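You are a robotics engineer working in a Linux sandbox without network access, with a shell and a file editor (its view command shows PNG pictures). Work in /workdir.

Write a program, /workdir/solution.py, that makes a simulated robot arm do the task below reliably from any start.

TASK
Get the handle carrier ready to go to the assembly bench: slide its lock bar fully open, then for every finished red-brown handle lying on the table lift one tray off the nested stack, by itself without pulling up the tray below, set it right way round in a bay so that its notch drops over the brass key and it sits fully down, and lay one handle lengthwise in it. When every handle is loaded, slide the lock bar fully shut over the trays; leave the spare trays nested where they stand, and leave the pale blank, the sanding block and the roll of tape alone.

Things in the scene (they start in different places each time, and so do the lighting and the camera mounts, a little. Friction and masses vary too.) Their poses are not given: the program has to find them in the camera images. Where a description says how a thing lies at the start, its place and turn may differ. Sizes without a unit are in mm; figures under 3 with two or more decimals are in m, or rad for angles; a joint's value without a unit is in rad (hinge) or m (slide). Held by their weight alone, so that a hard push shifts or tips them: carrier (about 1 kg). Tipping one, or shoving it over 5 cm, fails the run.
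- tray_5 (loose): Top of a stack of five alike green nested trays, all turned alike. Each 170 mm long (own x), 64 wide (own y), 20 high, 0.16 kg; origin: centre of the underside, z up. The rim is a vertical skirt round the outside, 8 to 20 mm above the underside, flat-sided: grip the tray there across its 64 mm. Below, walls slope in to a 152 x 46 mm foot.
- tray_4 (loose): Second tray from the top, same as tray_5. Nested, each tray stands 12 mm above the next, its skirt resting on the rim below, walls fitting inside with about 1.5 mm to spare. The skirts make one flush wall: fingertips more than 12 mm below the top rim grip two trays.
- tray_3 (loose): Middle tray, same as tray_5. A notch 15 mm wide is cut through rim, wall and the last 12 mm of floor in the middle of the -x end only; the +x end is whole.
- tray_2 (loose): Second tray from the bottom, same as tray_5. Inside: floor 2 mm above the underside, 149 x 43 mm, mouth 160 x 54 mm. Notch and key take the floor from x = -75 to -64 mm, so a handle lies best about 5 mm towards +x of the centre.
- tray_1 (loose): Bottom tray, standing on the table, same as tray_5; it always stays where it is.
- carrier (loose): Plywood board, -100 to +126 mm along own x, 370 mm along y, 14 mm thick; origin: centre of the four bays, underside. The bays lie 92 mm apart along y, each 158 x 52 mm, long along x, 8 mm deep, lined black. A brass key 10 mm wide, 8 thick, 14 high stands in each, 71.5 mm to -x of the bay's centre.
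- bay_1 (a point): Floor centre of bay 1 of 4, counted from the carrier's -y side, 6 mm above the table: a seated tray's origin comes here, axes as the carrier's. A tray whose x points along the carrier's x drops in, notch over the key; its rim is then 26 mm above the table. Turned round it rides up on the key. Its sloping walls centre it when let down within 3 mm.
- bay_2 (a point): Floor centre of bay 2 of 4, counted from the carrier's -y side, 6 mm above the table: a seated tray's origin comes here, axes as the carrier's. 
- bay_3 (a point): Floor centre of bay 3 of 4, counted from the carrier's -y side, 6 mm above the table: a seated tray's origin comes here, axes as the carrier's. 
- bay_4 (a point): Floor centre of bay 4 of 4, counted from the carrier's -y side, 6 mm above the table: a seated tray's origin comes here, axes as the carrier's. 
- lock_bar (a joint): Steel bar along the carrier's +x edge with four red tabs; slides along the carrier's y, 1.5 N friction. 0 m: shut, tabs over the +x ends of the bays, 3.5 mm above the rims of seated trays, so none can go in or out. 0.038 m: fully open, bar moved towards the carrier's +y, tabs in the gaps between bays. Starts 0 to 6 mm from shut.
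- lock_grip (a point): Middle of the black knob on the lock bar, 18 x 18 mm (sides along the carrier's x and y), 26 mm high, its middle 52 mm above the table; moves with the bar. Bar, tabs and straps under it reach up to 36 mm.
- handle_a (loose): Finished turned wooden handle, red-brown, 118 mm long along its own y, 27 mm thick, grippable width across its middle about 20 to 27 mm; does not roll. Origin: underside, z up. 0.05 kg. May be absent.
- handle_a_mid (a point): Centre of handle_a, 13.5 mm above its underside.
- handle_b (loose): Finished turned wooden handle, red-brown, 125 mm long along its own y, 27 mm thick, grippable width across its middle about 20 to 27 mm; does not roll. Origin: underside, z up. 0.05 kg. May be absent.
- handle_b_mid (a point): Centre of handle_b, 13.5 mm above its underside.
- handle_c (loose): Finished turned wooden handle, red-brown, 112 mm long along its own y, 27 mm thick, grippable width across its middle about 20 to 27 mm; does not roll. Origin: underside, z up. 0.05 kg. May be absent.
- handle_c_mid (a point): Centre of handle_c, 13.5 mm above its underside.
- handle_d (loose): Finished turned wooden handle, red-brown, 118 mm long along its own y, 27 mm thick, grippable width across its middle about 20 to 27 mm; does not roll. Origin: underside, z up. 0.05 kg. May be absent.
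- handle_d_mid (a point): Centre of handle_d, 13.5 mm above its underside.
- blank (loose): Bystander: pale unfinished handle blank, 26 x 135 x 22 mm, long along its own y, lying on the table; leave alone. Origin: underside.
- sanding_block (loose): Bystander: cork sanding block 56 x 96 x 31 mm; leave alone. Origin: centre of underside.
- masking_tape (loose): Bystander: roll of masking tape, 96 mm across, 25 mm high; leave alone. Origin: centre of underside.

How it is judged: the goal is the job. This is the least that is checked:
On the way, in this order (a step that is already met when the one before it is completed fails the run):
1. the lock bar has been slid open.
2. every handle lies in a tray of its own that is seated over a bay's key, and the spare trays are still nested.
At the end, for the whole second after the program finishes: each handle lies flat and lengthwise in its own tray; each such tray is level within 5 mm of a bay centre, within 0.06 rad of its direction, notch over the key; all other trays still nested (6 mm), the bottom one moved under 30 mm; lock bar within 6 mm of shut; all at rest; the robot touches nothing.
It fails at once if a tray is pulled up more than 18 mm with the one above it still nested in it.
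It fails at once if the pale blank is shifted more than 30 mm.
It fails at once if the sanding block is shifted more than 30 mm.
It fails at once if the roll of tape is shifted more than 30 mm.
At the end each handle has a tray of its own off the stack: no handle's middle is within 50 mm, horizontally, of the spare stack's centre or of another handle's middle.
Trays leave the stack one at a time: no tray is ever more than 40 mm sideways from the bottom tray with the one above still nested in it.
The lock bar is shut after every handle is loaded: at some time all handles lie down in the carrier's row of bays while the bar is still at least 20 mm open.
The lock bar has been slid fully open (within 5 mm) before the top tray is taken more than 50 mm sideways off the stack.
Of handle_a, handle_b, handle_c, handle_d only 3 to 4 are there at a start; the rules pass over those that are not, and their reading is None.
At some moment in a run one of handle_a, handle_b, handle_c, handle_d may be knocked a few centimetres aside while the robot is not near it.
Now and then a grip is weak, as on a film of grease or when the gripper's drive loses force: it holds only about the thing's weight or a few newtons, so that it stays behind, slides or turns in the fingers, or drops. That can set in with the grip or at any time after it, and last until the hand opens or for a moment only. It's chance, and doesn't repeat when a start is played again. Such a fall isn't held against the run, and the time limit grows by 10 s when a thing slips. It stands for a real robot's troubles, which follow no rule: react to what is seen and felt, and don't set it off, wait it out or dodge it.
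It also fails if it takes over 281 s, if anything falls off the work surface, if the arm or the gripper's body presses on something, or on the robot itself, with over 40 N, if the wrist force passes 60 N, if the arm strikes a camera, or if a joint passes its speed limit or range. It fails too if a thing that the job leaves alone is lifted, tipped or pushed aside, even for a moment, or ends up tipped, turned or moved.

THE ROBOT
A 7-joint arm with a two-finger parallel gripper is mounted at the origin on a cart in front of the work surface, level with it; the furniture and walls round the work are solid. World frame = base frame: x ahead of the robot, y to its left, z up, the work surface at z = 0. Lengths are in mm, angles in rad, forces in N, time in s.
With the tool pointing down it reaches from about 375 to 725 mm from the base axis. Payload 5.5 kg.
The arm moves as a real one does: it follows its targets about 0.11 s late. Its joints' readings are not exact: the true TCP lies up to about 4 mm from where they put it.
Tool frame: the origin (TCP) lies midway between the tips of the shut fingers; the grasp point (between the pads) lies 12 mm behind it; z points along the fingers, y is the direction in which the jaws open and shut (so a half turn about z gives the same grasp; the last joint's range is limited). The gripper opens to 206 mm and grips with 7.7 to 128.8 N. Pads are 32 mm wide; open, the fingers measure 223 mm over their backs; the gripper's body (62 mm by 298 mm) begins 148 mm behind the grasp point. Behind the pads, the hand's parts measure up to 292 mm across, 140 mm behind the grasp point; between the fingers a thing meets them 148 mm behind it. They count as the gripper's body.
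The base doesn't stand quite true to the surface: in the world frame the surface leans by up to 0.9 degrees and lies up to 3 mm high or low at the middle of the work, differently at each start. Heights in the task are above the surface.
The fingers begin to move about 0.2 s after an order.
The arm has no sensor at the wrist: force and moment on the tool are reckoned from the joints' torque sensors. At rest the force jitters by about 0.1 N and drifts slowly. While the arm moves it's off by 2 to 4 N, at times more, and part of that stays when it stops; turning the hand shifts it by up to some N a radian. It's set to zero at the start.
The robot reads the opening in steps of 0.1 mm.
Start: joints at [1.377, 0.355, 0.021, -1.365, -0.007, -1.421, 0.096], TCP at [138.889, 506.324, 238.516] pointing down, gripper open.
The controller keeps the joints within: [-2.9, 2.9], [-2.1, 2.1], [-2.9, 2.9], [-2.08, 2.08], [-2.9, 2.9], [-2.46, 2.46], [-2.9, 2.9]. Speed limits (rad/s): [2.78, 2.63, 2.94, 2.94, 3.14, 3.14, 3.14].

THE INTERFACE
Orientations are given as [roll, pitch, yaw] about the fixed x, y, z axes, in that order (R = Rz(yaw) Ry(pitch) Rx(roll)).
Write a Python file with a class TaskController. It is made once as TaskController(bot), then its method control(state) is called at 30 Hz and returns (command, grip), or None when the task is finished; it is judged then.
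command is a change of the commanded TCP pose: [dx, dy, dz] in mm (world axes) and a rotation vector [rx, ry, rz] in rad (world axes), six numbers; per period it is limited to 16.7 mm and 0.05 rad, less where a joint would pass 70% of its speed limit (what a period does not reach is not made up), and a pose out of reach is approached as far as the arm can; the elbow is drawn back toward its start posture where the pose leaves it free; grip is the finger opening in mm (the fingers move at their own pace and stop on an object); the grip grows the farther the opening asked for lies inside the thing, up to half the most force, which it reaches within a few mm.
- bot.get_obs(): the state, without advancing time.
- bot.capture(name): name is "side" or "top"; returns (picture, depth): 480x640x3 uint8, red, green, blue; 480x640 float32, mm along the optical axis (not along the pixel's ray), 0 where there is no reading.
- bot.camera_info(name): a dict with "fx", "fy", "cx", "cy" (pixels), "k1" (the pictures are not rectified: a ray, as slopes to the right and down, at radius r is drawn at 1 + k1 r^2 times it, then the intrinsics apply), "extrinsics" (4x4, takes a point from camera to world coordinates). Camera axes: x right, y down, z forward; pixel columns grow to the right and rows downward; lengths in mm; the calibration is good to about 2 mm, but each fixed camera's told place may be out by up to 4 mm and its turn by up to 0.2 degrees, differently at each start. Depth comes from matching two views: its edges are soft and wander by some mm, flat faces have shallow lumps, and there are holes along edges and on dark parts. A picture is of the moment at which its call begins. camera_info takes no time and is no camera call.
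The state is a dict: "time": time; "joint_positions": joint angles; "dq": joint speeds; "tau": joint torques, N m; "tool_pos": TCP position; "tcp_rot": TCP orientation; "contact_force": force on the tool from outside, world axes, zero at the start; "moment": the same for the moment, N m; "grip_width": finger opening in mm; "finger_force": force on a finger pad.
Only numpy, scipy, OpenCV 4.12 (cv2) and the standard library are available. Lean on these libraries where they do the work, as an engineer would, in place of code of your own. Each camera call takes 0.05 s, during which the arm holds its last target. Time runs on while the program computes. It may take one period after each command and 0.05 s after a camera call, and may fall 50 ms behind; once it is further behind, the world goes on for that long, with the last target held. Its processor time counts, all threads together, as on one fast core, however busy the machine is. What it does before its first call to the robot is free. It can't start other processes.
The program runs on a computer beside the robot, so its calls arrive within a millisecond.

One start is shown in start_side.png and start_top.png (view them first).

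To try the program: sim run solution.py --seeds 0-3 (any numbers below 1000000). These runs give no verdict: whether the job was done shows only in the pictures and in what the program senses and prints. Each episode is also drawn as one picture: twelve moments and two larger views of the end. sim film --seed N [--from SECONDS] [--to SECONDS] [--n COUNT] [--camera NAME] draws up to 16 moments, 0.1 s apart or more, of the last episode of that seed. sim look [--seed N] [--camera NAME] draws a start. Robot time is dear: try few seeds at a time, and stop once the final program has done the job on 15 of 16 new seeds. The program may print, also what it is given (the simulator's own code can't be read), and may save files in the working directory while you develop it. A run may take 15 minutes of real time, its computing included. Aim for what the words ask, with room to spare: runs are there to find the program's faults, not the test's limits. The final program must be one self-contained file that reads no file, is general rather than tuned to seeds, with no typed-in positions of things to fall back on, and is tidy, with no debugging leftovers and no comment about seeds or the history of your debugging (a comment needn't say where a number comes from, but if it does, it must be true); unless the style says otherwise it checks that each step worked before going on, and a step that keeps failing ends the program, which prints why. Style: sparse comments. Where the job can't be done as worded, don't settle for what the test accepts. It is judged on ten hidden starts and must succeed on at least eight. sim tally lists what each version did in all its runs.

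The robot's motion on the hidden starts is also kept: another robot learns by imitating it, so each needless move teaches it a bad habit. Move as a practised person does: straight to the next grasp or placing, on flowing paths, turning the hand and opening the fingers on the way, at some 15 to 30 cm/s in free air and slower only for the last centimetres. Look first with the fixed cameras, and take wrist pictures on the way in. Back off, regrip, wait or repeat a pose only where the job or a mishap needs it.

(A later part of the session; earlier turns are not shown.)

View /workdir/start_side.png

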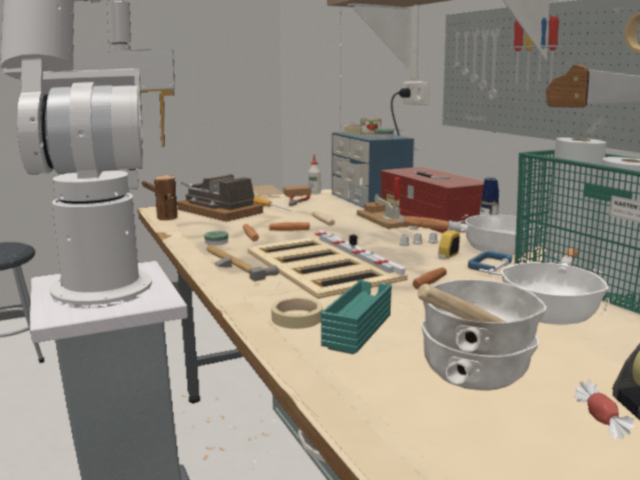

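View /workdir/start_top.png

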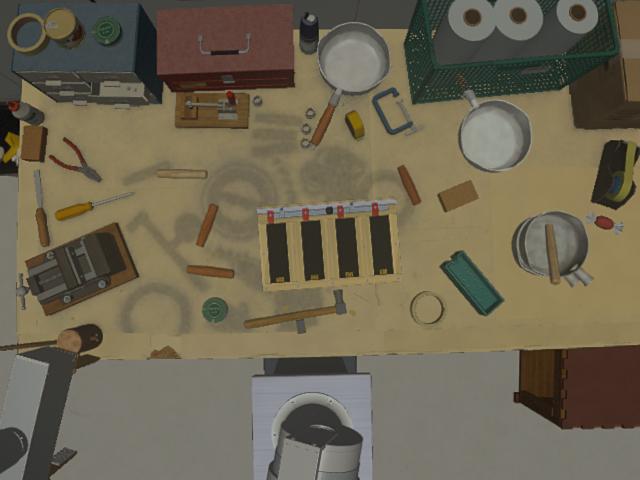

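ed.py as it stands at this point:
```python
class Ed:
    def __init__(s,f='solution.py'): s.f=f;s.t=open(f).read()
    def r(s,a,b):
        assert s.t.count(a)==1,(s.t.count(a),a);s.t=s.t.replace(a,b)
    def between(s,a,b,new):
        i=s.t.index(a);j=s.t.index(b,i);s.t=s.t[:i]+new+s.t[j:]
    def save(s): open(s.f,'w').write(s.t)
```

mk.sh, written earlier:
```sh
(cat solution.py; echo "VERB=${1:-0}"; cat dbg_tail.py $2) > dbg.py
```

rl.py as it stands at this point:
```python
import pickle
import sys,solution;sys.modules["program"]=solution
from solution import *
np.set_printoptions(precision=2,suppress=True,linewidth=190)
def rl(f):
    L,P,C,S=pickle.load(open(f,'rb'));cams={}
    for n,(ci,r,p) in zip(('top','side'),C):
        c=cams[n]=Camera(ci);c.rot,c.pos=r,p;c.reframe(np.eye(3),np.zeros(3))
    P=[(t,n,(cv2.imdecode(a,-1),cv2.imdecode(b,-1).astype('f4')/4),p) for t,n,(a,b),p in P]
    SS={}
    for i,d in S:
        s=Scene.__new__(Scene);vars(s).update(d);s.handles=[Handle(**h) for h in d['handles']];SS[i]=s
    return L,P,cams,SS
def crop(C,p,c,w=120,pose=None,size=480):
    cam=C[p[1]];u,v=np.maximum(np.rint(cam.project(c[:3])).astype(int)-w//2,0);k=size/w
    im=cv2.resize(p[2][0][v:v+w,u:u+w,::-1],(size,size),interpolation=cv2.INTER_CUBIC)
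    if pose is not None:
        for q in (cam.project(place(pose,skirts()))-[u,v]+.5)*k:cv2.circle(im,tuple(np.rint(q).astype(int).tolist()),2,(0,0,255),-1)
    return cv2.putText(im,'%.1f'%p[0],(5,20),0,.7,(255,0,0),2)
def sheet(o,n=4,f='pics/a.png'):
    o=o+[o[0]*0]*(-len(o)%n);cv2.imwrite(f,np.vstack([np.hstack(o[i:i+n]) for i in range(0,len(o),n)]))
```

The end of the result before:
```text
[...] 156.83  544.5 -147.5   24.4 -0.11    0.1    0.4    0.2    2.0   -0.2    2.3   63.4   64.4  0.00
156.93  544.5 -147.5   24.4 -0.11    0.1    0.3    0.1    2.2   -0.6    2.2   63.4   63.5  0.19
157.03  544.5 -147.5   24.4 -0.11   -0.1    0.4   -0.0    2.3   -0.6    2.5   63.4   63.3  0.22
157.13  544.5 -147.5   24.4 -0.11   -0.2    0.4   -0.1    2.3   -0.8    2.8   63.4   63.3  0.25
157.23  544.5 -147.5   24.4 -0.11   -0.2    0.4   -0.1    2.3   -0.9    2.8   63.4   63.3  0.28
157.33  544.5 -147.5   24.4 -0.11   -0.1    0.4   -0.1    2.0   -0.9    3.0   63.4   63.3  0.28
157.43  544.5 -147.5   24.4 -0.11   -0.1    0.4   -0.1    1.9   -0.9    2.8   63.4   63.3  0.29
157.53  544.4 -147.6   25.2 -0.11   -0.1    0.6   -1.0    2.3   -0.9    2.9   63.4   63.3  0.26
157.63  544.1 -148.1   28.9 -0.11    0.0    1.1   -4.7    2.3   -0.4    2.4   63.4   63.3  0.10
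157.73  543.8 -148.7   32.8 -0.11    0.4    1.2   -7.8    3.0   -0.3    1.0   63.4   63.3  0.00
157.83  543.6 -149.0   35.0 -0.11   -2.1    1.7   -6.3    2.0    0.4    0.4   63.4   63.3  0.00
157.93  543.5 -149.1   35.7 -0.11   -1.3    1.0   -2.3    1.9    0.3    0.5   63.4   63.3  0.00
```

```bash
cd /workdir; python3 - <<'E'
from ed import Ed
e=Ed()
e.r('''        if ((yield from self.rise(arm.dropped))
                or (yield from arm.travel(upright(seat + trim, TRAVEL_Z - 5), arm.dropped))
                or (yield from arm.glide(shifted(seat + trim, z=36),''','''        # The knob stands just beyond the end of one bay: there the tray comes down a little short.
        over = shifted(seat + trim, -6 * (abs(local(seat, scene.knob()[:3])[1]) < 50))
        if ((yield from self.rise(arm.dropped))
                or (yield from arm.travel(upright(over, TRAVEL_Z - 3), arm.dropped))
                or (yield from arm.glide(shifted(over, z=38),''')
e.r('''            yield from arm.feel(bottom, 6, lambda: arm.lifts[-1] > free + 11 or arm.dropped())
''','''            yield from arm.feel(bottom, 6, lambda: arm.lifts[-1] > free + 11 or arm.dropped())
            highest = seat[2] + 2
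''')
e.r("            held = yield from arm.close_on(TRAY_WIDTH - 3)\n",'''            while arm.grip > TRAY_WIDTH - 6 and arm.state["finger_force"] < 5:
                # A tray that lies askew would be wrenched straight by a sudden firm grip.
                arm.grip -= 0.1 * (arm.state["grip_width"] < TRAY_WIDTH)
                yield
            held = yield from arm.close_on(TRAY_WIDTH - 4)
''')
e.r("(abs(roll) > 0.1)","(abs(roll) > 0.16)")
e.r('''        yield from self.rise() if down else self.survey("the tray did not go fully down")
''','''        if down:
            yield from self.rise()
            return
        yield from self.survey("the tray did not go fully down")
        if from_stack and scene.stray is not None and np.linalg.norm(scene.stray[:2] - seat[:2]) < 7:
            self.tray_trim[:2] -= 0.7 * (scene.stray[:2] - seat[:2])
''')
e.save()
E
python3 -m pyflakes solution.py 2>&1 | head; sim run solution.py --seeds 1000-1007 | grep -v drawn; sim tally | tail -2
```

```text
seed 1000: ran (70.48 s, 0.14 s of it while the program computed)
  peaks (forces smoothed over 0.04 s; joint_speed as a share of its limit): {'wrist_N': 27.58, 'joint_speed': 0.32}
  printed:
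    done: 3 handles loaded, lock bar shut
seed 1001: ran (95.77 s, 0.14 s of it while the program computed)
  peaks (forces smoothed over 0.04 s; joint_speed as a share of its limit): {'wrist_N': 26.55, 'joint_speed': 0.32}
  printed:
    done: 4 handles loaded, lock bar shut
seed 1002: ran (122.63 s, 0.2 s of it while the program computed)
  peaks (forces smoothed over 0.04 s; joint_speed as a share of its limit): {'wrist_N': 32.26, 'joint_speed': 0.44}
  printed:
    the tray slipped out
    done: 4 handles loaded, lock bar shut
seed 1003: ran (125.08 s, 0.15 s of it while the program computed)
  peaks (forces smoothed over 0.04 s; joint_speed as a share of its limit): {'wrist_N': 35.37, 'joint_speed': 0.52}
  printed:
    the handle did not go fully down
    the fingers do not get round the handle
    the fingers do not get round the handle
    the fingers do not get round the handle
    done: 4 handles loaded, lock bar shut
seed 1004: ran (93.18 s, 0.1 s of it while the program computed)
  peaks (forces smoothed over 0.04 s; joint_speed as a share of its limit): {'wrist_N': 29.14, 'joint_speed': 0.54}
  printed:
    the tray did not go fully down
    done: 4 handles loaded, lock bar shut
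seed 1005: ran (92.75 s, 0.08 s of it while the program computed)
  peaks (forces smoothed over 0.04 s; joint_speed as a share of its limit): {'wrist_N': 28.91, 'joint_speed': 0.43}
  printed:
    done: 4 handles loaded, lock bar shut
seed 1006: ran (73.73 s, 0.08 s of it while the program computed)
  peaks (forces smoothed over 0.04 s; joint_speed as a share of its limit): {'wrist_N': 21.0, 'joint_speed': 0.4}
  printed:
    the tray did not go fully down
    done: 3 handles loaded, lock bar shut
seed 1007: ran (82.14 s, 0.07 s of it while the program computed)
  peaks (forces smoothed over 0.04 s; joint_speed as a share of its limit): {'wrist_N': 31.45, 'joint_speed': 0.54}
  printed:
    the tray slipped out
    done: 3 handles loaded, lock bar shut
8 run
version 18, dbg.py: 2 runs, on seeds 14,18; peak wrist force 30 N, highest fall 63 mm, largest shift of a thing to be left alone 36 mm
version 19, solution.py as it stands: 8 runs, on seeds 1000-1007; peak wrist force 35 N, highest fall 2 mm, largest shift of a thing to be left alone 7 mm
```

```bash
cd /workdir; sim film --seed 1003 --from 20 --to 125 --n 16 --camera top; python3 - <<'E'
import cv2,glob,numpy as np
o=[cv2.putText(cv2.imread(glob.glob(f'pics/film_*_{s}.png')[0])[770:1030,100:500].repeat(1,0).copy(),str(s),(5,20),0,.6,(255,0,0),2) for s in range(1000,1008)]
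o=[cv2.resize(i,None,fx=1.6,fy=1.6) for i in o+[o[0]*0]]
cv2.imwrite('pics/a.png',np.vstack([np.hstack(o[i:i+3]) for i in(0,3,6)]))
E
sh mk.sh 0; sim run dbg.py --seeds 1003,1004,1006 | grep -v drawn
```

View /workdir/pics/a.png

```text
picture: /workdir/pics/part_2_1003.png
seed 1003: ran (108.66 s, 0.59 s of it while the program computed)
  peaks (forces smoothed over 0.04 s; joint_speed as a share of its limit): {'wrist_N': 34.91, 'joint_speed': 0.51}
  printed:
    0.0 n 4 stack [ 408.32 -351.42    0.     -2.47] wrist 1.87 bar 5.9
    9.2   bar 37.3 [1.34 6.4  0.  ]
    17.6   seat high -0.7 trim [-2.42  1.2 ]
    36.7   seat high 1.0 trim [-1.68  1.33]
    55.5   seat high 0.9 trim [-1.68  1.33]
    75.3   seat high 0.9 trim [-1.68  1.33]
    79.1 the fingers do not get round the handle
    82.6   handle (28, 0, 56, 8.5, False) z 140.8 w 56.0
    87.1 the fingers do not get round the handle
    90.7   handle (14, 0, 56, 8.5, False) z 140.8 w 56.0
    96.5   handle (50, 0, 56, 8.5, False) z 7.6 w 18.7
    106.8 done: 4 handles loaded, lock bar shut
    106.8 off [-0.87 -5.  ] {'stack': [-356.0, -1.9], 3: [91.6, -2.6]} bar -0.6 car moved [1.87 6.68 0.01] stack moved [ 2.3  -2.27  0.03]
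    106.8  h [ 6.7 -0.9  4.4] [ 6.2 -1.  -6. ] [ 4.8 -0.8  3.4] [ 5.9 -0.3  4.3]
    106.8 peaks [(4.6, 28), (6.2, 22), (12.4, 38), (104.5, 26)]
    106.8 data/r_408_-351.pkl
seed 1004: ran (92.16 s, 0.56 s of it while the program computed)
  peaks (forces smoothed over 0.04 s; joint_speed as a share of its limit): {'wrist_N': 29.61, 'joint_speed': 0.54}
  printed:
    0.0 n 4 stack [ 572.11 -224.35    0.      2.06] wrist -2.33 bar 1.8
    8.8   bar 35.7 [1.28 3.18 0.  ]
    16.5   seat high -0.2 trim [-0.52 -0.16]
    36.5   seat high 0.4 trim [-0.84 -0.79]
    54.6   seat high 0.4 trim [-1.5  -0.36]
    73.7   seat high 0.5 trim [-0.95 -0.39]
    90.3 done: 4 handles loaded, lock bar shut
    90.3 off [-0.75  4.52] {'stack': [-219.4, -0.5], 3: [224.3, -0.7]} bar 0.2 car moved [0.09 3.81 0.  ] stack moved [-0.16  0.33 -0.  ]
    90.3  h [6.3 0.1 2.1] [7.1 0.5 1.4] [6.7 0.1 3. ] [-0.3 -0.1  3.9]
    90.3 peaks [(4.4, 32), (54.8, 24), (87.4, 28), (88.6, 30)]
    90.3 data/r_572_-224.pkl
seed 1006: ran (73.68 s, 0.48 s of it while the program computed)
  peaks (forces smoothed over 0.04 s; joint_speed as a share of its limit): {'wrist_N': 20.96, 'joint_speed': 0.38}
  printed:
    0.0 n 3 stack [ 360.25 -383.01    0.      0.72] wrist -1.43 bar 5.1
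    8.9   bar 37.8 [2.47 4.44 0.  ]
    17.5   seat high -0.1 trim [-1.91  0.98]
    37.0   seat high 1.0 trim [-2.07  1.42]
    54.7   seat high 1.0 trim [-2.07  1.42]
    60.8   handle (0, 0, 37, 8.5, False) z 7.7 w 18.7
    71.9 done: 3 handles loaded, lock bar shut
    71.9 off [-3.16 -3.05] {'stack': [-385.7, -7.0], 3: [81.2, -7.2]} bar -0.4 car moved [2.21 4.38 0.01] stack moved [0.66 0.03 0.  ]
    71.9  h [ 7. -1.  2.] [ 5.9  0.  -6. ] [ 5.8 -0.8  3.6]
    71.9 peaks [(4.7, 24), (69.8, 22)]
    71.9 data/r_360_-383.pkl
3 run
```

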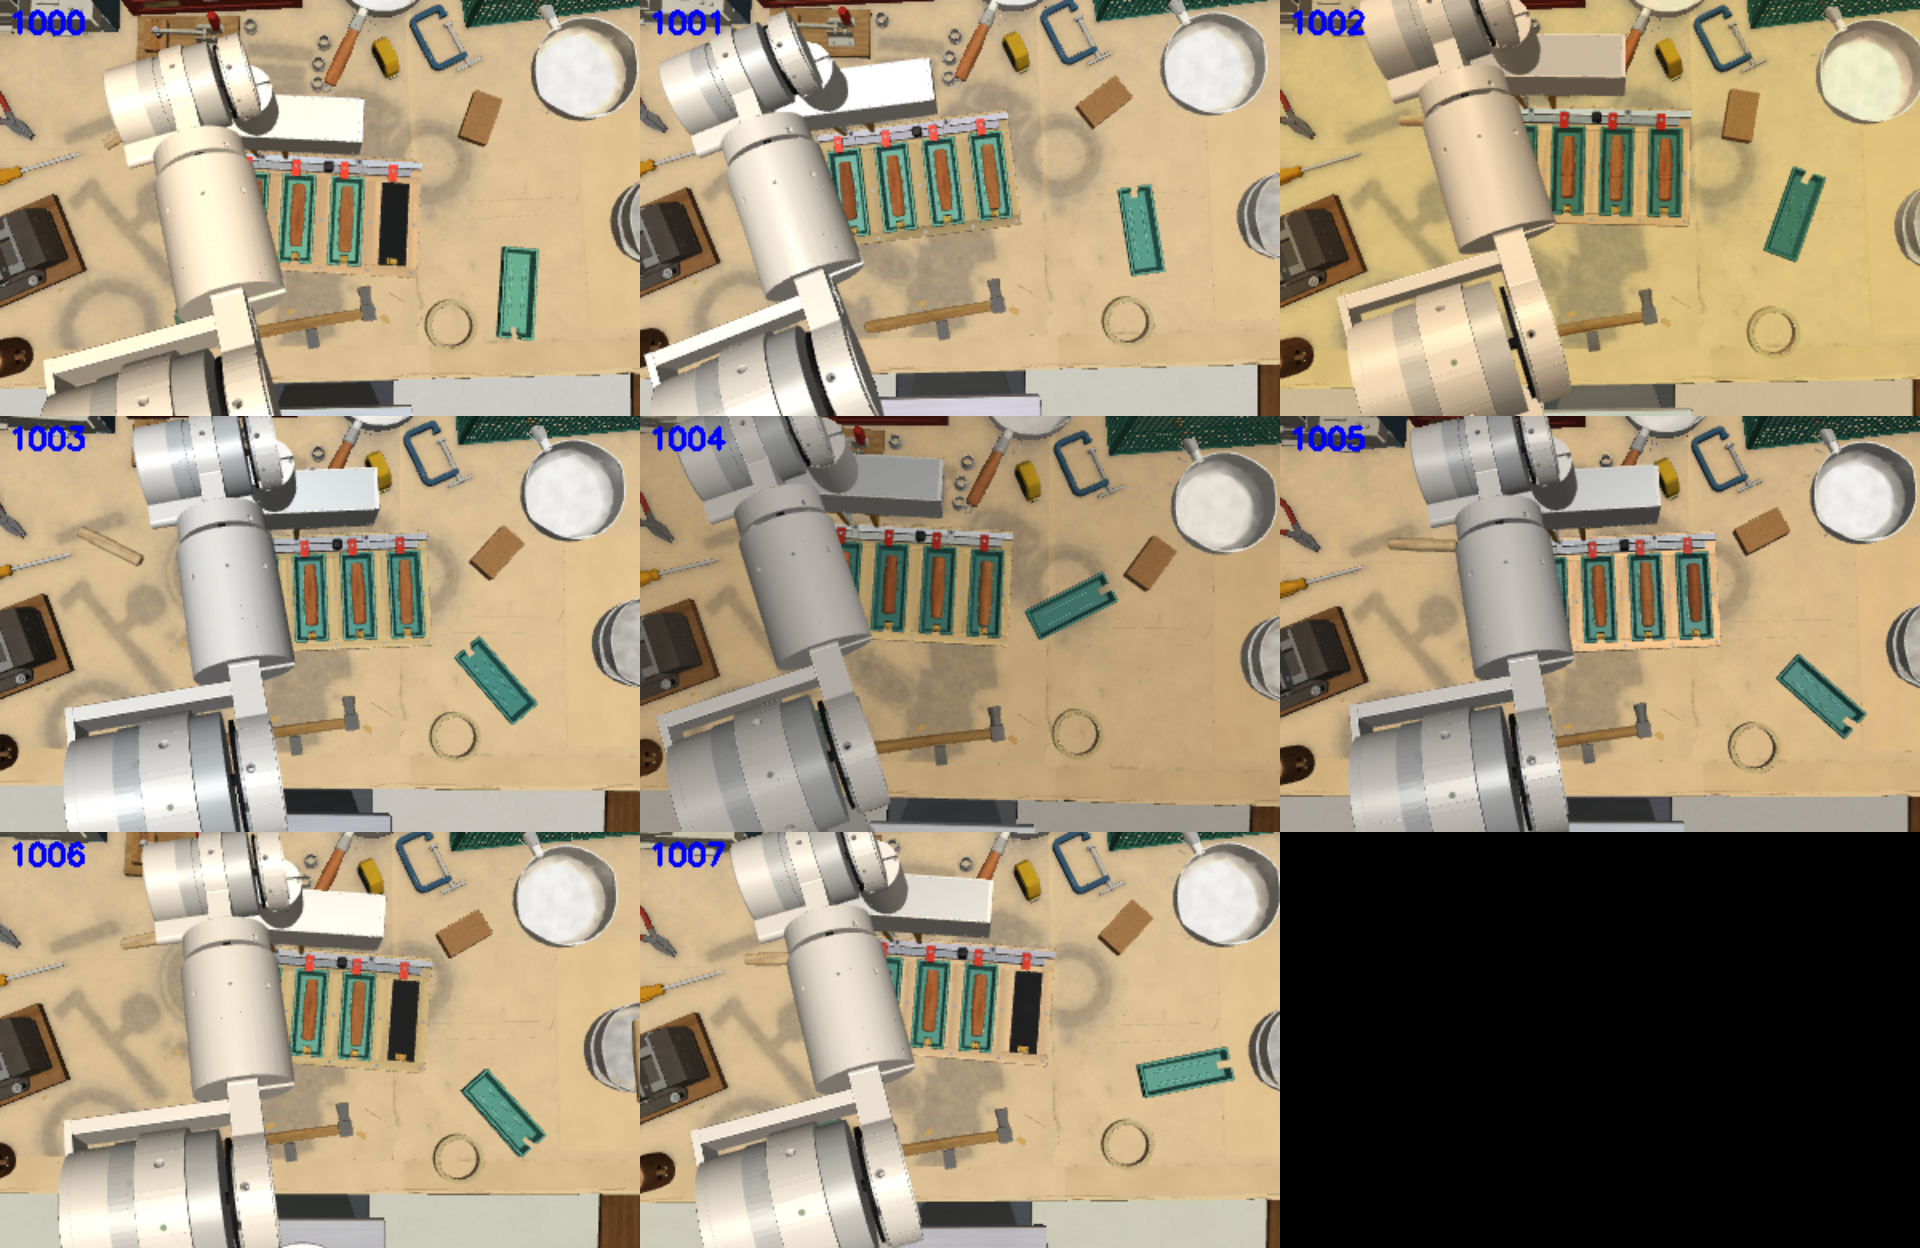

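```bash
cd /workdir && cat solution.py
```

```bash
cd /workdir && cat rl.py mk.sh lg.py; sim tally | tail -30
```

```text
"""Loads the handle carrier: bar open, a tray and a handle into each bay needed, bar shut.

Work is done in the table frame: the top camera's world frame, levelled so that the surface is
z = 0. A pose is (x, y, z, yaw, lean about x, lean about y), in mm and rad.
"""
from collections import Counter, deque
from dataclasses import dataclass
from functools import cached_property
from typing import NamedTuple

import cv2
import numpy as np
from scipy import ndimage
from scipy.optimize import least_squares, linear_sum_assignment
from scipy.spatial.transform import Rotation

cv2.setNumThreads(1)

DT = 1 / 30
UP = np.array([0.0, 0.0, 1.0])
REACH = 790.0
JOINT_SPEEDS = np.array([2.78, 2.63, 2.94, 2.94, 3.14, 3.14, 3.14])
WRIST_ZERO, WRIST_RANGE = 0.11, 2.85
FINGER_THICKNESS = 8.5
FAST, TURN_RATE, TRAVEL_Z = 280.0, 1.3, 95.0

TRAYS, TRAY_WIDTH, TRAY_HEIGHT, TRAY_PITCH, TRAY_BITE = 5, 64.0, 20.0, 12.0, 7.5
BAY_PITCH, BAY_FLOOR = 92.0, 6.0
BAY_Y = (np.arange(4) - 1.5) * BAY_PITCH
BAR_TRAVEL, BAR_SLACK, TAB_Y_SHUT, KNOB_WIDTH, KNOB_Z = 38.0, 3.5, 8.0, 18.0, 52.0
HOLD_DOWN = 15.0
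HANDLE_TIP_Z, HANDLE_X = 8.5, 4.0

# With the opening only this far inside a thing, the pads slip before the stiff arm can press too hard.
LIGHT_SQUEEZE = 0.42

# Redness is log(red / green), relative to the table's.
TRAY_REDNESS, HANDLE_REDNESS, TAB_REDNESS = -0.26, 0.21, 0.75


class Failure(Exception):
    pass


def wrap(a, period=2 * np.pi):
    return (a + period / 2) % period - period / 2


def make_pose(xy, z, yaw, lean=(0.0, 0.0)):
    return np.array([xy[0], xy[1], z, yaw, *lean], float)


def axes(pose):
    c, s = np.cos(pose[3]), np.sin(pose[3])
    lean = cv2.Rodrigues(np.array([pose[4], pose[5], 0.0]))[0]
    return lean @ np.array([[c, -s, 0], [s, c, 0], [0, 0, 1]])


def place(pose, pts):
    return np.asarray(pts, float) @ axes(pose).T + pose[:3]


def local(pose, pts):
    return (np.asarray(pts, float) - pose[:3]) @ axes(pose)


def shifted(pose, x=0.0, y=0.0, z=0.0):
    return np.r_[place(pose, [x, y, z]), pose[3:]]


def upright(pose, z):
    return make_pose(pose, z, pose[3])


def grid(xs, ys, zs):
    return np.stack(np.meshgrid(xs, ys, zs, indexing="ij"), -1).reshape(-1, 3).astype(float)


BOARD = grid([-100, 126], [-185, 185], [0, 36])


def skirts(count=1):
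    return grid([-84.5, 84.5], [-31.5, 31.5], [8, TRAY_HEIGHT + TRAY_PITCH * (count - 1)])


def sample(img, uv):
    return ndimage.map_coordinates(img, [uv[..., 1], uv[..., 0]], float, order=1, mode="nearest")


def grow(mask, size):
    return cv2.dilate(mask.astype(np.uint8), np.ones((size, size), np.uint8)) > 0


def blobs(mask, least):
    _, labels, stats, _ = cv2.connectedComponentsWithStats(mask.astype(np.uint8), connectivity=4)
    for i in np.flatnonzero(stats[1:, 4] >= least) + 1:
        x, y, w, h, _ = stats[i]
        rows, cols = np.nonzero(labels[y:y + h, x:x + w] == i)
        yield rows + y, cols + x


def oblong(pts):
    """Centre, direction, length and width of the rectangle that has the points' moments."""
    var, vectors = np.linalg.eigh(np.cov(pts[:, :2].T))
    width, length = np.sqrt(12 * np.maximum(var, 0))
    return pts.mean(0), np.arctan2(vectors[1, 1], vectors[0, 1]), length, width


class Camera:
    def __init__(self, info):
        self.f = np.array([info["fx"], info["fy"]])
        self.c = np.array([info["cx"], info["cy"]])
        self.k1, self.depth_scale = float(info["k1"]), 1.0
        x, y = np.meshgrid(*(((np.arange(n) - c) / f).astype(np.float32)
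                             for n, c, f in zip((640, 480), self.c, self.f)))
        scale, drawn = np.ones_like(x), x * x + y * y
        for _ in range(6):
            scale = 1 + self.k1 * drawn / (scale * scale)
        self.slopes = cv2.merge([x / scale, y / scale, np.ones_like(x)])
        pose = np.array(info["extrinsics"], float)
        self.rot, self.pos = pose[:3, :3], pose[:3, 3]
        self.reframe(np.eye(3), np.zeros(3))

    def reframe(self, tilt, origin):
        self.rot, self.pos = tilt.T @ self.rot, tilt.T @ (self.pos - origin)
        self.rays = cv2.transform(self.slopes, self.rot)
        x, y, _ = cv2.split(self.cloud(float(20 - self.pos[2]) / np.minimum(self.rays[..., 2], -1e-3)))
        self.work_area = (x > 220) & (x * x + y * y < (REACH + 70) ** 2)

    def cloud(self, depth):
        return self.rays * depth[..., None] + self.pos.astype(np.float32)

    def project(self, pts):
        p = (np.asarray(pts, float) - self.pos) @ self.rot
        s = p[..., :2] / p[..., 2:]
        return s * (1 + self.k1 * (s ** 2).sum(-1, keepdims=True)) * self.f + self.c

    def at_height(self, pixels, z):
        rays = self.rays[pixels].astype(float)
        return self.pos + rays * ((z - self.pos[2]) / rays[:, 2])[:, None]

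    def table_plane(self, depth):
        """The table frame's axes and origin."""
        smooth = cv2.medianBlur(depth, 5)
        p = self.cloud(smooth)[::3, ::3][(self.work_area & (smooth > 0))[::3, ::3]].astype(float)
        p = p[(p[:, 0] > 260) & (abs(p[:, 2]) < 25)]
        a, keep = np.c_[p[:, :2], np.ones(len(p))], np.ones(len(p), bool)
        for tolerance in (10, 7, 5, 4, 4, 4, 4):
            w = np.linalg.lstsq(a[keep], p[keep, 2], rcond=None)[0]
            keep = abs(p[:, 2] - a @ w) < tolerance
        return Rotation.from_rotvec([w[1], -w[0], 0]).as_matrix(), w[2] * UP


class View:
    """One picture, and what can be measured in it."""

    def __init__(self, cam, picture, depth):
        self.cam, self.valid = cam, depth > 0
        self.cloud = cam.cloud(depth * cam.depth_scale)
        self.height = self.cloud[..., 2]
        red, green, _ = cv2.split(picture.astype(np.float32) + 1)
        ratio = cv2.log(red / green)
        table = (cam.work_area & (abs(self.height) < 10))[::4, ::4]
        self.redness = ratio - np.median(ratio[::4, ::4][table])
        self.light = red / np.median(red[::4, ::4][table])
        self.green = cam.work_area & (self.redness < TRAY_REDNESS)
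        self.hidden = grow(self.valid & (self.height > 155), 7)

    def pixels(self, pts):
        u, v = np.rint(self.cam.project(pts)).astype(int).T
        return np.clip(v, 0, 479), np.clip(u, 0, 639)

    def on(self, img, pose, pts):
        return sample(img, self.cam.project(place(pose, pts)))

    def sees(self, pose, pts):
        return ~self.hidden[self.pixels(place(pose, pts))]

    def sees_tray(self, pose, count=1):
        return self.sees(pose, grid(np.linspace(-88, 88, 9), [-35, 0, 35], [8 + 12 * count])).mean()

    def excess(self, pose, pts, percentile=50):
        """How far the surface seen lies above the given points of a body."""
        pts = place(pose, pts)
        px = self.pixels(pts)
        over = (self.height[px] - pts[:, 2])[self.valid[px] & ~self.hidden[px]]
        return np.percentile(over, percentile) if len(over) else 0.0

    def snap(self, uv, normals, reach):
        """Moves each point along its normal to where the picture brightens most."""
        t = np.arange(-reach - 1.5, reach + 1.6, 0.25)
        profile = sample(self.light, uv[:, None] + normals[:, None] * t[:, None])
        slope = ndimage.gaussian_filter1d(profile, 2.2, axis=1, order=1, mode="nearest")
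        k = slope[:, 6:-6].argmax(1) + 6
        a, b, c = (slope[np.arange(len(k)), k + i] for i in (-1, 0, 1))
        ok = (b >= a) & (b >= c) & (b > 0.018)
        uv = uv + normals * (t[k] + ok * 0.125 * (c - a) / np.maximum(2 * b - a - c, 1e-6))[:, None]
        return uv, ok & (sample(self.hidden, uv) == 0)

    def tray_edges(self, pose, corners, reach):
        """Silhouette of a green box: own points, where they are seen, and normals."""
        drawn = self.cam.project(place(pose, corners))
        hull = cv2.convexHull(drawn.astype(np.float32), returnPoints=False).ravel()
        pts, normals = [], []
        for i, j in zip(hull, np.roll(hull, -1)):
            d = drawn[j] - drawn[i]
            length = max(np.linalg.norm(d), 1)
            s = np.arange(1.5, length - 1.4)[:, None] / length
            pts.append(corners[i] + s * (corners[j] - corners[i]))
            normals.append(np.tile([d[1], -d[0]], (len(s), 1)) / length)
        pts, normals = np.vstack(pts), np.vstack(normals)
        uv, ok = self.snap(self.cam.project(place(pose, pts)), normals, reach)
        # Under glare a tray's shaded walls look grey, though never as dark as a bay's lining.
        inside = uv - 1.5 * normals
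        ok &= sample(self.redness, inside) < np.interp(sample(self.light, inside), [0.25, 0.45], [-0.22, -0.05])
        ok &= np.min([sample(self.redness, uv - d * normals) for d in (1.5, 5, 8, 11)], 0) < TRAY_REDNESS + 0.04
        ok &= sample(self.redness, uv + 1.5 * normals) > TRAY_REDNESS
        return pts[ok], uv[ok], normals[ok]

    def bay_edges(self, carrier, bay, reach):
        """Outline of an empty bay's black lining, in the same form."""
        sides = grid(np.arange(-69, 70, 3), [-26, 26], [14])
        ends = grid([-79, 79], [-21, -19, -17, -15, 15, 17, 19, 21], [14])
        out = np.sign(np.vstack([sides * [0, 1, 0], ends * [1, 0, 0]]))
        pts = np.vstack([sides, ends]) + [0, BAY_Y[bay], 0]
        wall_in_view = ((local(carrier, self.cam.pos) - pts) * out).sum(1) < 0
        pts[wall_in_view, 2] = BAY_FLOOR
        uv = self.cam.project(place(carrier, pts))
        normals = self.cam.project(place(carrier, pts + out)) - uv
        normals /= np.linalg.norm(normals, axis=1, keepdims=True)
        uv, ok = self.snap(uv, normals, reach)
        ok &= np.maximum(*(sample(self.light, uv - inside * normals) for inside in (1.5, 4))) < 0.66
        return pts[ok], uv[ok], normals[ok]

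    def fit(self, pose, edges, reaches, turn=0.1):
        """Refines x, y and yaw against edges(pose, reach). Also returns the points that agree."""
        def misfit(p):
            drawn = self.cam.project(place(make_pose(p, pose[2], p[2], pose[4:]), pts))
            return np.r_[((drawn - uv) * normals).sum(1), (p - guess) / spread]

        p = guess = pose[[0, 1, 3]]
        spread = np.array([10, 10, turn])
        for reach in reaches:
            pts, uv, normals = edges(make_pose(p, pose[2], p[2], pose[4:]), reach)
            p = least_squares(misfit, p, loss="soft_l1", f_scale=reach / 5, x_scale=spread, max_nfev=6).x
        return make_pose(p, pose[2], p[2], pose[4:]), pts[abs(misfit(p)[:-3]) < 0.7]

    def fit_tray(self, pose, count=1, reaches=(4, 1.5), turn=0.1):
        return self.fit(pose, lambda p, reach: self.tray_edges(p, skirts(count), reach), reaches, turn)

    def fit_carrier(self, carrier, empty, seated):
        def edges(pose, reach):
            parts = [self.bay_edges(pose, bay, reach) for bay in empty]
            parts += [self.tray_edges(pose, skirts() + [0, BAY_Y[bay], BAY_FLOOR], reach) for bay in seated]
            return [np.vstack(part) for part in zip(*parts)]

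        pose, pts = self.fit(carrier, edges, (14, 5, 1.5))
        return pose if len(pts) > 90 and (abs(pts[:, 0]) > 78).sum() > 10 else carrier

    def find_carrier(self):
        for level in (0.52, 0.62, 0.72, 0.42):
            dark = self.cam.work_area & (self.light < level) & (abs(self.redness) < 0.38)
            shapes = [oblong(self.cam.at_height(px, 10)) for px in blobs(dark, 700)]
            bays = [c for c, _, length, width in shapes if 140 < length < 175 and 45 < width < 60]
            bays = [c for c in bays if any(abs(np.linalg.norm(c - other) - BAY_PITCH) < 6 for other in bays)]
            if len(bays) == 4:
                break
        else:
            raise Failure("cannot find the carrier's four bays")
        centre, row, _, _ = oblong(np.array(bays))
        tabs = grid([88, 94, 100], range(-150, 170), [33])
        pose = max((make_pose(centre, 0, wrap(row + s * np.pi / 2)) for s in (-1, 1)),
                   key=lambda p: np.percentile(self.on(self.redness, p, tabs), 93))
        return self.fit_carrier(pose, range(4), [])

    def scale(self, carrier):
        """True size over measured size, from the spacing of the bays."""
        ys = [local(carrier, place(self.fit_carrier(carrier, [bay], []), [0, BAY_Y[bay], 0]))[1] for bay in range(4)]
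        return float(np.clip(1 / np.polyfit(BAY_Y, ys, 1)[0], 0.993, 1.007))

    def bar_opening(self, carrier):
        """From the red tabs in view; None if there are none."""
        openings = []
        for shut in BAY_Y + TAB_Y_SHUT:
            pts = grid(np.arange(83, 106, 2), shut + np.arange(-16, BAR_TRAVEL + 17), [33])
            red = self.on(self.redness, carrier, pts)
            peak = np.percentile(red, 92)
            y = pts[red >= min(0.55 * peak, peak), 1]
            if peak > 0.35 and y.std() < 6 and self.sees(carrier, grid([88, 102], [y.min(), y.max()], [33])).all():
                openings.append(y.mean() - shut)
        return np.median(openings) if openings else None

    def find_knob(self, carrier):
        pts = grid(range(82, 124), range(-180, 180), [KNOB_Z])
        light = self.on(self.light, carrier, pts)
        darkest = ndimage.uniform_filter(light.reshape(-1, 360), 15, mode="constant", cval=1).argmin()
        near = abs(pts - pts[darkest]).max(1) < 14
        return pts[near & (light < (light[darkest] + np.median(light)) / 2)].mean(0)

    def notch_behind(self, pose, count=1):
        """Turns the pose so that the notch, a gap in colour and in height, is at its -x end."""
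        top = shifted(pose, z=TRAY_PITCH * (count - 1))
        gaps = []
        for end in (-1, 1):
            pts = grid(end * np.arange(68, 84, 2), np.arange(-5, 6, 2), [17])
            bare = 1 - self.green[self.pixels(place(top, pts))].mean()
            floor = grid(end * np.arange(60, 73, 2), np.arange(-12, 13, 2), [2])
            gaps.append((20 if count == 1 else 5) * bare - self.excess(top, pts) - self.excess(top, floor, 10))
        return pose if gaps[0] > gaps[1] else make_pose(pose, pose[2], wrap(pose[3] + np.pi), pose[4:])

    def find_stack(self):
        for px in blobs(self.cam.work_area & (self.redness < TRAY_REDNESS / 2) & (self.light < 0.85), 900):
            centre, yaw, length, width = oblong(self.cam.at_height(px, 40))
            if 150 < length < 215 and 55 < width < 105 and np.percentile(self.redness[px], 30) < -0.2:
                return self.notch_behind(self.fit_tray(make_pose(centre, 0, yaw), TRAYS, (4, 2, 1.5))[0], TRAYS)
        raise Failure("cannot find the stack of trays")

    def body_mask(self, pose, corners):
        mask = np.zeros(self.valid.shape, np.uint8)
        drawn = np.rint(self.cam.project(place(pose, corners))).astype(np.int32)
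        return grow(cv2.fillConvexPoly(mask, cv2.convexHull(drawn), 1), 3)

    def find_stray_tray(self, known):
        """A tray in any pose, possibly on top of the known ones, given as (pose, count)."""
        mask = self.green & ~self.hidden
        level = cv2.medianBlur(np.where(self.valid, self.height, 0).astype(np.float32), 5)
        for pose, count in known:
            rim = 8 + TRAY_PITCH * count
< truncated lines 329-898 >
... 36)
        arm.grip = KNOB_WIDTH - LIGHT_SQUEEZE
        yield
        if self.sideways is None:
            self.sight_fingers()
        self.knob_reading = yield from self.slide_knob(BAR_TRAVEL - scene.bar)
        if self.knob_reading is None:
            yield from self.survey("the fingers missed the knob")
            return
        scene.bar = BAR_TRAVEL
        yield from self.rise()

    def sight_fingers(self):
        """Lines the side camera up with the top one on the knob, and measures across its view how
        far the joints' reading lies from the fingers."""
        side, knob = self.side, self.scene.knob()[:3]
        across = np.cross(knob - side.pos, UP)
        across /= np.linalg.norm(across)

        def strip(img, centre, offsets, heights):
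            return sample(img, side.project(centre + offsets[:, None] * across + heights[:, None, None] * UP))

        self.arm.state = self.bot.get_obs()
        change = cv2.absdiff(self.bot.capture("side")[0], self.backdrop).max(2)
        s = np.arange(-32, 33)
        red = strip(self.backdrop[..., 0], knob, s, s)
        spots = [s[np.array(px)].mean(1) for px in blobs(red < 0.75 * red.min() + 0.25 * np.median(red), 120)]
        high, aside = min(spots, key=np.linalg.norm, default=(0, 0))
        side.pos = side.pos - aside * across - high * UP
        s = np.arange(-60, 61)
        cover = np.clip((strip(change, self.arm.reading(), s, np.arange(40, 130, 2)) - 10) / 12, 0, 1)
        self.sideways = across[:2], -np.average(s, weights=np.percentile(cover, 60, axis=0) + 1e-9)
        self.arm.offset_xy = self.sideways[0] * self.sideways[1]

    def calibrate(self):
        """Completes the offset between joints and top camera, from where the knob was left."""
        self.look()
        knob = self.scene.knob()
        across, sideways = self.sideways
        self.arm.offset_xy = np.linalg.solve([axes(knob)[:2, 1], across],
                                             [local(knob, self.knob_reading)[1], sideways])
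        self.knob_reading = None

    def shut_bar(self):
        arm, scene = self.arm, self.scene
        yield from self.reach_knob(KNOB_WIDTH + 16)
        arm.grip = KNOB_WIDTH - LIGHT_SQUEEZE
        yield
        self.look()
        if not scene.loaded():
            yield from arm.wait(0.3)
            yield from arm.release(KNOB_WIDTH + 16)
            yield from self.survey("the load is not right for shutting")
            return
        yield from self.slide_knob(-scene.bar)
        yield from self.rise()
        yield from arm.travel(shifted(arm.heading_for(), 15, 100, 20), blend=0)
        self.look()
        if scene.bar > BAR_SLACK:
            yield from self.survey("the lock bar did not shut")

    def drag_clear(self):
        """Draws a fallen tray away from its neighbour, with the shut fingers inside it."""
        arm, scene = self.arm, self.scene
        inside = shifted(scene.stray, z=12)
        inside[3] += arm.wrist_angle(inside) - wrap(arm.wrist_angle(inside), np.pi)
        clear = np.r_[place(scene.stray, [0, -38 * scene.crowded, 12]), inside[3:]]
        arm.grip, self.dragged = 0, True
        yield from arm.travel(upright(inside, TRAVEL_Z))
        yield from arm.glide(shifted(inside, z=16), 110, 0.25)
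        if not (yield from arm.feel(inside, 12, arm.touching)):
            free = arm.state["contact_force"]
            yield from arm.feel(clear, 25, lambda: np.linalg.norm(arm.state["contact_force"] - free) > 8)
        yield from self.survey("the tray lay too close to something")

    def move_tray(self):
        arm, scene = self.arm, self.scene
        self.dragged = False
        from_stack = scene.stray is None
        bite = TRAY_BITE if from_stack else TRAY_BITE + 2
        if not (yield from self.pick_tray(from_stack, bite)):
            return
        # The farthest bay first, so that no tray is carried over a loaded one.
        bay = max(scene.empty_bays(), key=lambda i: np.linalg.norm(scene.bay(i)[:2] - scene.stack[:2]))
        seat = shifted(scene.bay(bay), z=TRAY_HEIGHT - bite)
        trim = self.tray_trim * from_stack
        # The knob stands just beyond the end of one bay: there the tray comes down a little short.
        over = shifted(seat + trim, -6 * (abs(local(seat, scene.knob()[:3])[1]) < 50))
        if ((yield from self.rise(arm.dropped))
                or (yield from arm.travel(upright(over, TRAVEL_Z - 3), arm.dropped))
                or (yield from arm.glide(shifted(over, z=38), 110, 0.3, arm.dropped))
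                or (yield from arm.glide(shifted(seat + trim, z=26), 33, 0.2, arm.dropped))):
            yield from arm.brake()
            yield from arm.release(TRAY_WIDTH + 12)
            yield from self.survey("the tray slipped out")
            return
        yield from arm.resync()
        trim = self.measure_held_tray(trim, bite)
        if from_stack and np.linalg.norm(trim) < 10:
            self.tray_trim = trim
        down = yield from self.seat_tray(seat + trim)
        if down and from_stack and len(arm.touches) == 1 and arm.pressing(4):
            arm.note_height(bay, seat[2])
        scene.filled.add(bay)
        arm.grip = TRAY_WIDTH + 10
        yield
        self.look()
        yield from arm.release(arm.grip)
        if down:
            yield from self.rise()
            return
        yield from self.survey("the tray did not go fully down")
        if from_stack and scene.stray is not None and np.linalg.norm(scene.stray[:2] - seat[:2]) < 7:
            self.tray_trim[:2] -= 0.7 * (scene.stray[:2] - seat[:2])

    def measure_held_tray(self, trim, bite):
        """The hand's pose less the held tray's, measured anew if the top camera sees a corner of it."""
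        view = self.view("top")
        hand = shifted(self.arm.pose(), z=bite - TRAY_HEIGHT)
        tray, pts = view.fit_tray(hand - trim, 1, (5, 2, 1.5), 0.003)
        return hand - tray if min((abs(pts[:, 0]) > 84).sum(), (abs(pts[:, 1]) > 31).sum()) >= 5 else trim

    def seat_tray(self, seat):
        """Lowers the held tray; True if it goes fully down."""
        arm = self.arm
        arm.grip = TRAY_WIDTH - LIGHT_SQUEEZE
        if (yield from arm.feel(shifted(seat, z=11), 30, arm.landed, 0.2)):
            return False
        free = np.median(arm.lifts)
        # The first tray is let down until it lands, which tells the bays' height for the others.
        first = len(arm.touches) < 2
        bottom, highest = shifted(seat, z=-6 if first else 0.5), seat[2] + (4.8 if first else 3.5)
        if not (yield from arm.feel(shifted(seat, z=2.5), 15, arm.landed, 0.2)):
            yield from arm.feel(bottom, 8, arm.landed)
        if arm.pose()[2] > highest and not arm.dropped():
            # A tray that has tipped in the fingers comes level under a light push.
            yield from arm.feel(bottom, 6, lambda: arm.lifts[-1] > free + 11 or arm.dropped())
            highest = seat[2] + 2
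        arm.ease(1.5)
        return arm.pose()[2] < highest and not arm.dropped()

    def pick_tray(self, from_stack, bite):
        arm, scene = self.arm, self.scene
        rim = shifted(scene.top_tray() if from_stack else scene.stray, z=TRAY_HEIGHT)
        rim[3] += arm.wrist_angle(rim) - wrap(arm.wrist_angle(rim))
        probe = not from_stack or "stack" not in arm.touches
        wide, speed = TRAY_WIDTH + (24 if probe else 18), 28 if from_stack else 12
        arm.grip = 44 if probe else wide
        yield from arm.travel(shifted(rim, z=max(TRAVEL_Z - rim[2], 30)))
        yield from arm.glide(shifted(rim, z=11 if probe else 7), 110, 0.25)
        yield from arm.resync()
        if self.knob_reading is not None:
            self.calibrate()
            if scene.bar < BAR_TRAVEL - BAR_SLACK:
                self.mishap("the lock bar did not open fully")
                yield from self.rise()
                return False
            yield from arm.glide(shifted(rim, z=8), 20, 0.2)
        while True:
            if probe:
                # The cameras do not tell the rim's height well enough to take just one skirt.
                if not (yield from arm.feel(shifted(rim, z=-14), 11 if from_stack else 9, arm.touching)):
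                    yield from self.survey("the tray's rim is not where it was seen")
                    return False
                if from_stack and "stack" not in arm.touches:
                    arm.note_height("stack", rim[2])
                rim = shifted(rim, z=local(rim, arm.pose()[:3])[2])
                yield from arm.glide(shifted(rim, z=5 if from_stack else 7), 50, 0.25)
                yield from arm.release(wide)
            elif from_stack:
                rim[2] += arm.touches["stack"][1] - arm.offset(rim)[2]
            blocked = yield from arm.feel(shifted(rim, z=-bite), speed, arm.touching)
            if blocked and local(rim, arm.pose()[:3])[2] > -4:
                yield from self.survey("the fingers do not get round the tray")
                return False
            arm.grip = TRAY_WIDTH - (6 if from_stack else 1.5 * LIGHT_SQUEEZE)
            yield
            if from_stack:
                self.look()
            if scene.bar < BAR_TRAVEL - BAR_SLACK or (from_stack and scene.tray_astray()):
                self.mishap("the carrier is not ready for a tray")
                yield from arm.release(wide)
                yield from arm.wait(0.4)
                yield from self.rise()
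                return False
            while arm.grip > TRAY_WIDTH - 6 and arm.state["finger_force"] < 5:
                # A tray that lies askew would be wrenched straight by a sudden firm grip.
                arm.grip -= 0.1 * (arm.state["grip_width"] < TRAY_WIDTH)
                yield
            held = yield from arm.close_on(TRAY_WIDTH - 4)
            if held and not (yield from arm.glide(shifted(rim, z=12 - bite), 45, 0.15, arm.dropped)):
                arm.grip = TRAY_WIDTH - 6
                scene.stacked -= from_stack
                scene.stray = None
                return True
            yield from arm.brake()
            yield from arm.release(wide)
            if not from_stack:
                yield from self.survey("the tray stayed behind")
                return False
            self.mishap("the tray stayed behind")
            probe, speed = False, 12
            rim[2] = scene.top_tray()[2] + TRAY_HEIGHT

    def move_handle(self, loose):
        arm, scene = self.arm, self.scene
        bay = scene.empty_trays()[0]
        grasps = {h: h.best_grasp(scene.carrier) for h in loose}
        handle = min(loose, key=lambda h: (h.pose[2] == 0, h.cost(grasps[h], scene.carrier) // 4, not h.in_view,
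                                           np.linalg.norm(h.pose[:2] - arm.goal[:2])))
        grasp = grasps[handle]
        # Either end of the handle may go first: take the way that turns the hand less.
        turn = np.pi / 2 * grasp.by_ends
        hand = shifted(handle.pose, grasp.x, grasp.y, grasp.tip_z)
        hand[3] = scene.carrier[3] + wrap(hand[3] - scene.carrier[3], np.pi)
        turn *= np.sign(arm.wrist_angle(hand))
        hand[3] += turn
        held_at = local(hand, handle.pose[:3]) * [not grasp.by_ends, 0, 1]
        if not (yield from self.pick_handle(handle, grasp, hand, bay)):
            return
        held_at[2] -= max(local(hand, arm.pose()[:3])[2], 0)
        bed = shifted(scene.bay(bay), HANDLE_X - 1.5 * grasp.by_ends, 0, 2)
        rest = shifted(make_pose(bed, bed[2] + 1, bed[3] + turn), *-held_at)
        if ((yield from self.rise(arm.dropped))
                or (yield from arm.travel(upright(rest, TRAVEL_Z - 10), arm.dropped))
                or (yield from arm.glide(shifted(rest, z=30), 110, 0.25, arm.dropped))):
            yield from arm.brake()
            yield from self.survey("the handle slipped out")
            return
        if not grasp.by_ends:
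            rest = shifted(rest, -self.handle_slide(handle, held_at[0]))
        # The opening read under a firm grip lies about a light squeeze inside the handle.
        arm.grip = arm.state["grip_width"] - (0.05 if arm.state["finger_force"] > 50 else LIGHT_SQUEEZE)
        for z, speed, blend in ((17, 45, 0.2), (6, 24, 0.2), (0, 14, 0)):
            if (yield from arm.feel(shifted(rest, z=z), speed, arm.landed, blend)):
                break
        if arm.pose()[2] > rest[2] + 7:
            yield from arm.release(max(arm.state["grip_width"], 24) + 4.5)
            yield from self.survey("the handle did not go fully down")
            return
        arm.ease(1.5)
        handle.pose, handle.bay, handle.known, handle.view = bed, bay, True, None
        arm.grip = max(arm.state["grip_width"], 24) + 4.5
        yield
        self.look()
        yield from arm.release(arm.grip)
        yield from self.rise()

    def handle_slide(self, handle, expected):
        """How far the held handle has slid lengthwise, if the side camera shows it plainly."""
        view = self.view("side")
        red = view.valid & (view.redness > HANDLE_REDNESS + 0.04) & (view.redness < TAB_REDNESS)
        p = local(self.arm.pose(), view.cloud[red])
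        x = p[(abs(p[:, 0]) < 120) & (abs(p[:, 1]) < 30) & (abs(p[:, 2] - 7) < 18), 0]
        if len(x) < 100:
            return 0.0
        low, high = np.percentile(x, [1.5, 98.5])
        slide = (low + high) / 2 - expected
        return slide if abs(high - low - handle.length) < 15 and abs(slide) > 14 else 0.0

    def pick_handle(self, handle, grasp, hand, bay):
        arm, scene = self.arm, self.scene
        width = handle.length if grasp.by_ends else 24
        arm.grip = grasp.opening
        yield from arm.travel(shifted(hand, z=max(TRAVEL_Z - 10 - hand[2], 40)))
        yield from arm.glide(shifted(hand, z=32 - grasp.tip_z), 130, 0.25)
        yield from arm.resync()
        # Slowest at the height where a fingertip would land on a handle that has been moved.
        speeds = (15, 21) if grasp == PLAIN_GRASP and handle.pose[2] == 0 else (12, 12)
        blocked = ((yield from arm.feel(shifted(hand, z=20 - grasp.tip_z), speeds[0], arm.touching, 0.2))
                   or (yield from arm.feel(shifted(hand, z=-1), speeds[1], arm.touching)))
        if blocked and local(handle.pose, arm.pose()[:3])[2] > 17:
            handle.known = False
            handle.blocked += (grasp,)
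            yield from self.survey("the fingers do not get round the handle")
            return False
        # Pads that shut on a turned handle press it into the table, unless the hand is already rising.
        arm.grip = width - 14
        yield from arm.glide(shifted(arm.heading_for(), z=6), 14, 1)
        yield from arm.wait(0.1)
        self.look()
        handle.known = False
        if (yield from arm.close_on(width - 9)) and bay in scene.filled:
            return True
        yield from arm.release(grasp.opening)
        yield from self.survey("the handle was missed" if bay in scene.filled else "the tray is not ready")
        return False
```

```text
import pickle
import sys,solution;sys.modules["program"]=solution
from solution import *
np.set_printoptions(precision=2,suppress=True,linewidth=190)
def rl(f):
    L,P,C,S=pickle.load(open(f,'rb'));cams={}
    for n,(ci,r,p) in zip(('top','side'),C):
        c=cams[n]=Camera(ci);c.rot,c.pos=r,p;c.reframe(np.eye(3),np.zeros(3))
    P=[(t,n,(cv2.imdecode(a,-1),cv2.imdecode(b,-1).astype('f4')/4),p) for t,n,(a,b),p in P]
    SS={}
    for i,d in S:
        s=Scene.__new__(Scene);vars(s).update(d);s.handles=[Handle(**h) for h in d['handles']];SS[i]=s
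    return L,P,cams,SS
def crop(C,p,c,w=120,pose=None,size=480):
    cam=C[p[1]];u,v=np.maximum(np.rint(cam.project(c[:3])).astype(int)-w//2,0);k=size/w
    im=cv2.resize(p[2][0][v:v+w,u:u+w,::-1],(size,size),interpolation=cv2.INTER_CUBIC)
    if pose is not None:
        for q in (cam.project(place(pose,skirts()))-[u,v]+.5)*k:cv2.circle(im,tuple(np.rint(q).astype(int).tolist()),2,(0,0,255),-1)
    return cv2.putText(im,'%.1f'%p[0],(5,20),0,.7,(255,0,0),2)
def sheet(o,n=4,f='pics/a.png'):
    o=o+[o[0]*0]*(-len(o)%n);cv2.imwrite(f,np.vstack([np.hstack(o[i:i+n]) for i in range(0,len(o),n)]))
(cat solution.py; echo "VERB=${1:-0}"; cat dbg_tail.py $2) > dbg.py
import sys,pickle,numpy as np
import rl
np.set_printoptions(precision=2,suppress=True,linewidth=190)
L=pickle.load(open(sys.argv[1],'rb'))[0]
for w in sys.argv[2:]:
  a,b,n=map(float,w.split(','));print()
  for l in L[(L[:,0]>a)&(L[:,0]<b)][::int(n)]:print(' '.join('%6.1f'%v if i not in(0,4,13) else '%5.2f'%v for i,v in enumerate(l)))
versions 1-8: 31 runs
version 9, exp.py: 2 runs, on seeds 4-5; peak wrist force 46 N, highest fall 0 mm, largest shift of a thing to be left alone 0 mm
version 10, dbg.py: 6 runs, on seeds 4-9; peak wrist force 34 N, highest fall 1 mm, largest shift of a thing to be left alone 11 mm
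version 11, exp.py: 24 runs, on seeds 20-43; peak wrist force 0 N, highest fall 0 mm, largest shift of a thing to be left alone 0 mm
version 12, dbg.py: 4 runs, on seeds 10-13; peak wrist force 66 N, highest fall 53 mm, largest shift of a thing to be left alone 1 mm
version 13, dump.py: 48 runs, on seeds 44-91; peak wrist force 0 N, highest fall 0 mm, largest shift of a thing to be left alone 0 mm
version 14, dbg.py: 5 runs, on seeds 20,26,32,41,71; peak wrist force 60 N, highest fall 2 mm, largest shift of a thing to be left alone 2 mm
version 15, dbg.py: 1 runs, on seeds 71; peak wrist force 28 N, highest fall 0 mm, largest shift of a thing to be left alone 0 mm
version 16, dbg.py: 4 runs, on seeds 10-11,14-15; peak wrist force 61 N, highest fall 54 mm, largest shift of a thing to be left alone 22 mm
version 17, dbg.py: 4 runs, on seeds 14,16-18; peak wrist force 54 N, highest fall 65 mm, largest shift of a thing to be left alone 30 mm
version 18, dbg.py: 2 runs, on seeds 14,18; peak wrist force 30 N, highest fall 63 mm, largest shift of a thing to be left alone 36 mm
version 19, solution.py as it stands: 8 runs, on seeds 1000-1007; peak wrist force 35 N, highest fall 2 mm, largest shift of a thing to be left alone 7 mm
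version 20, dbg.py: 3 runs, on seeds 1003-1004,1006; peak wrist force 35 N, highest fall 0 mm, largest shift of a thing to be left alone 6 mm
```

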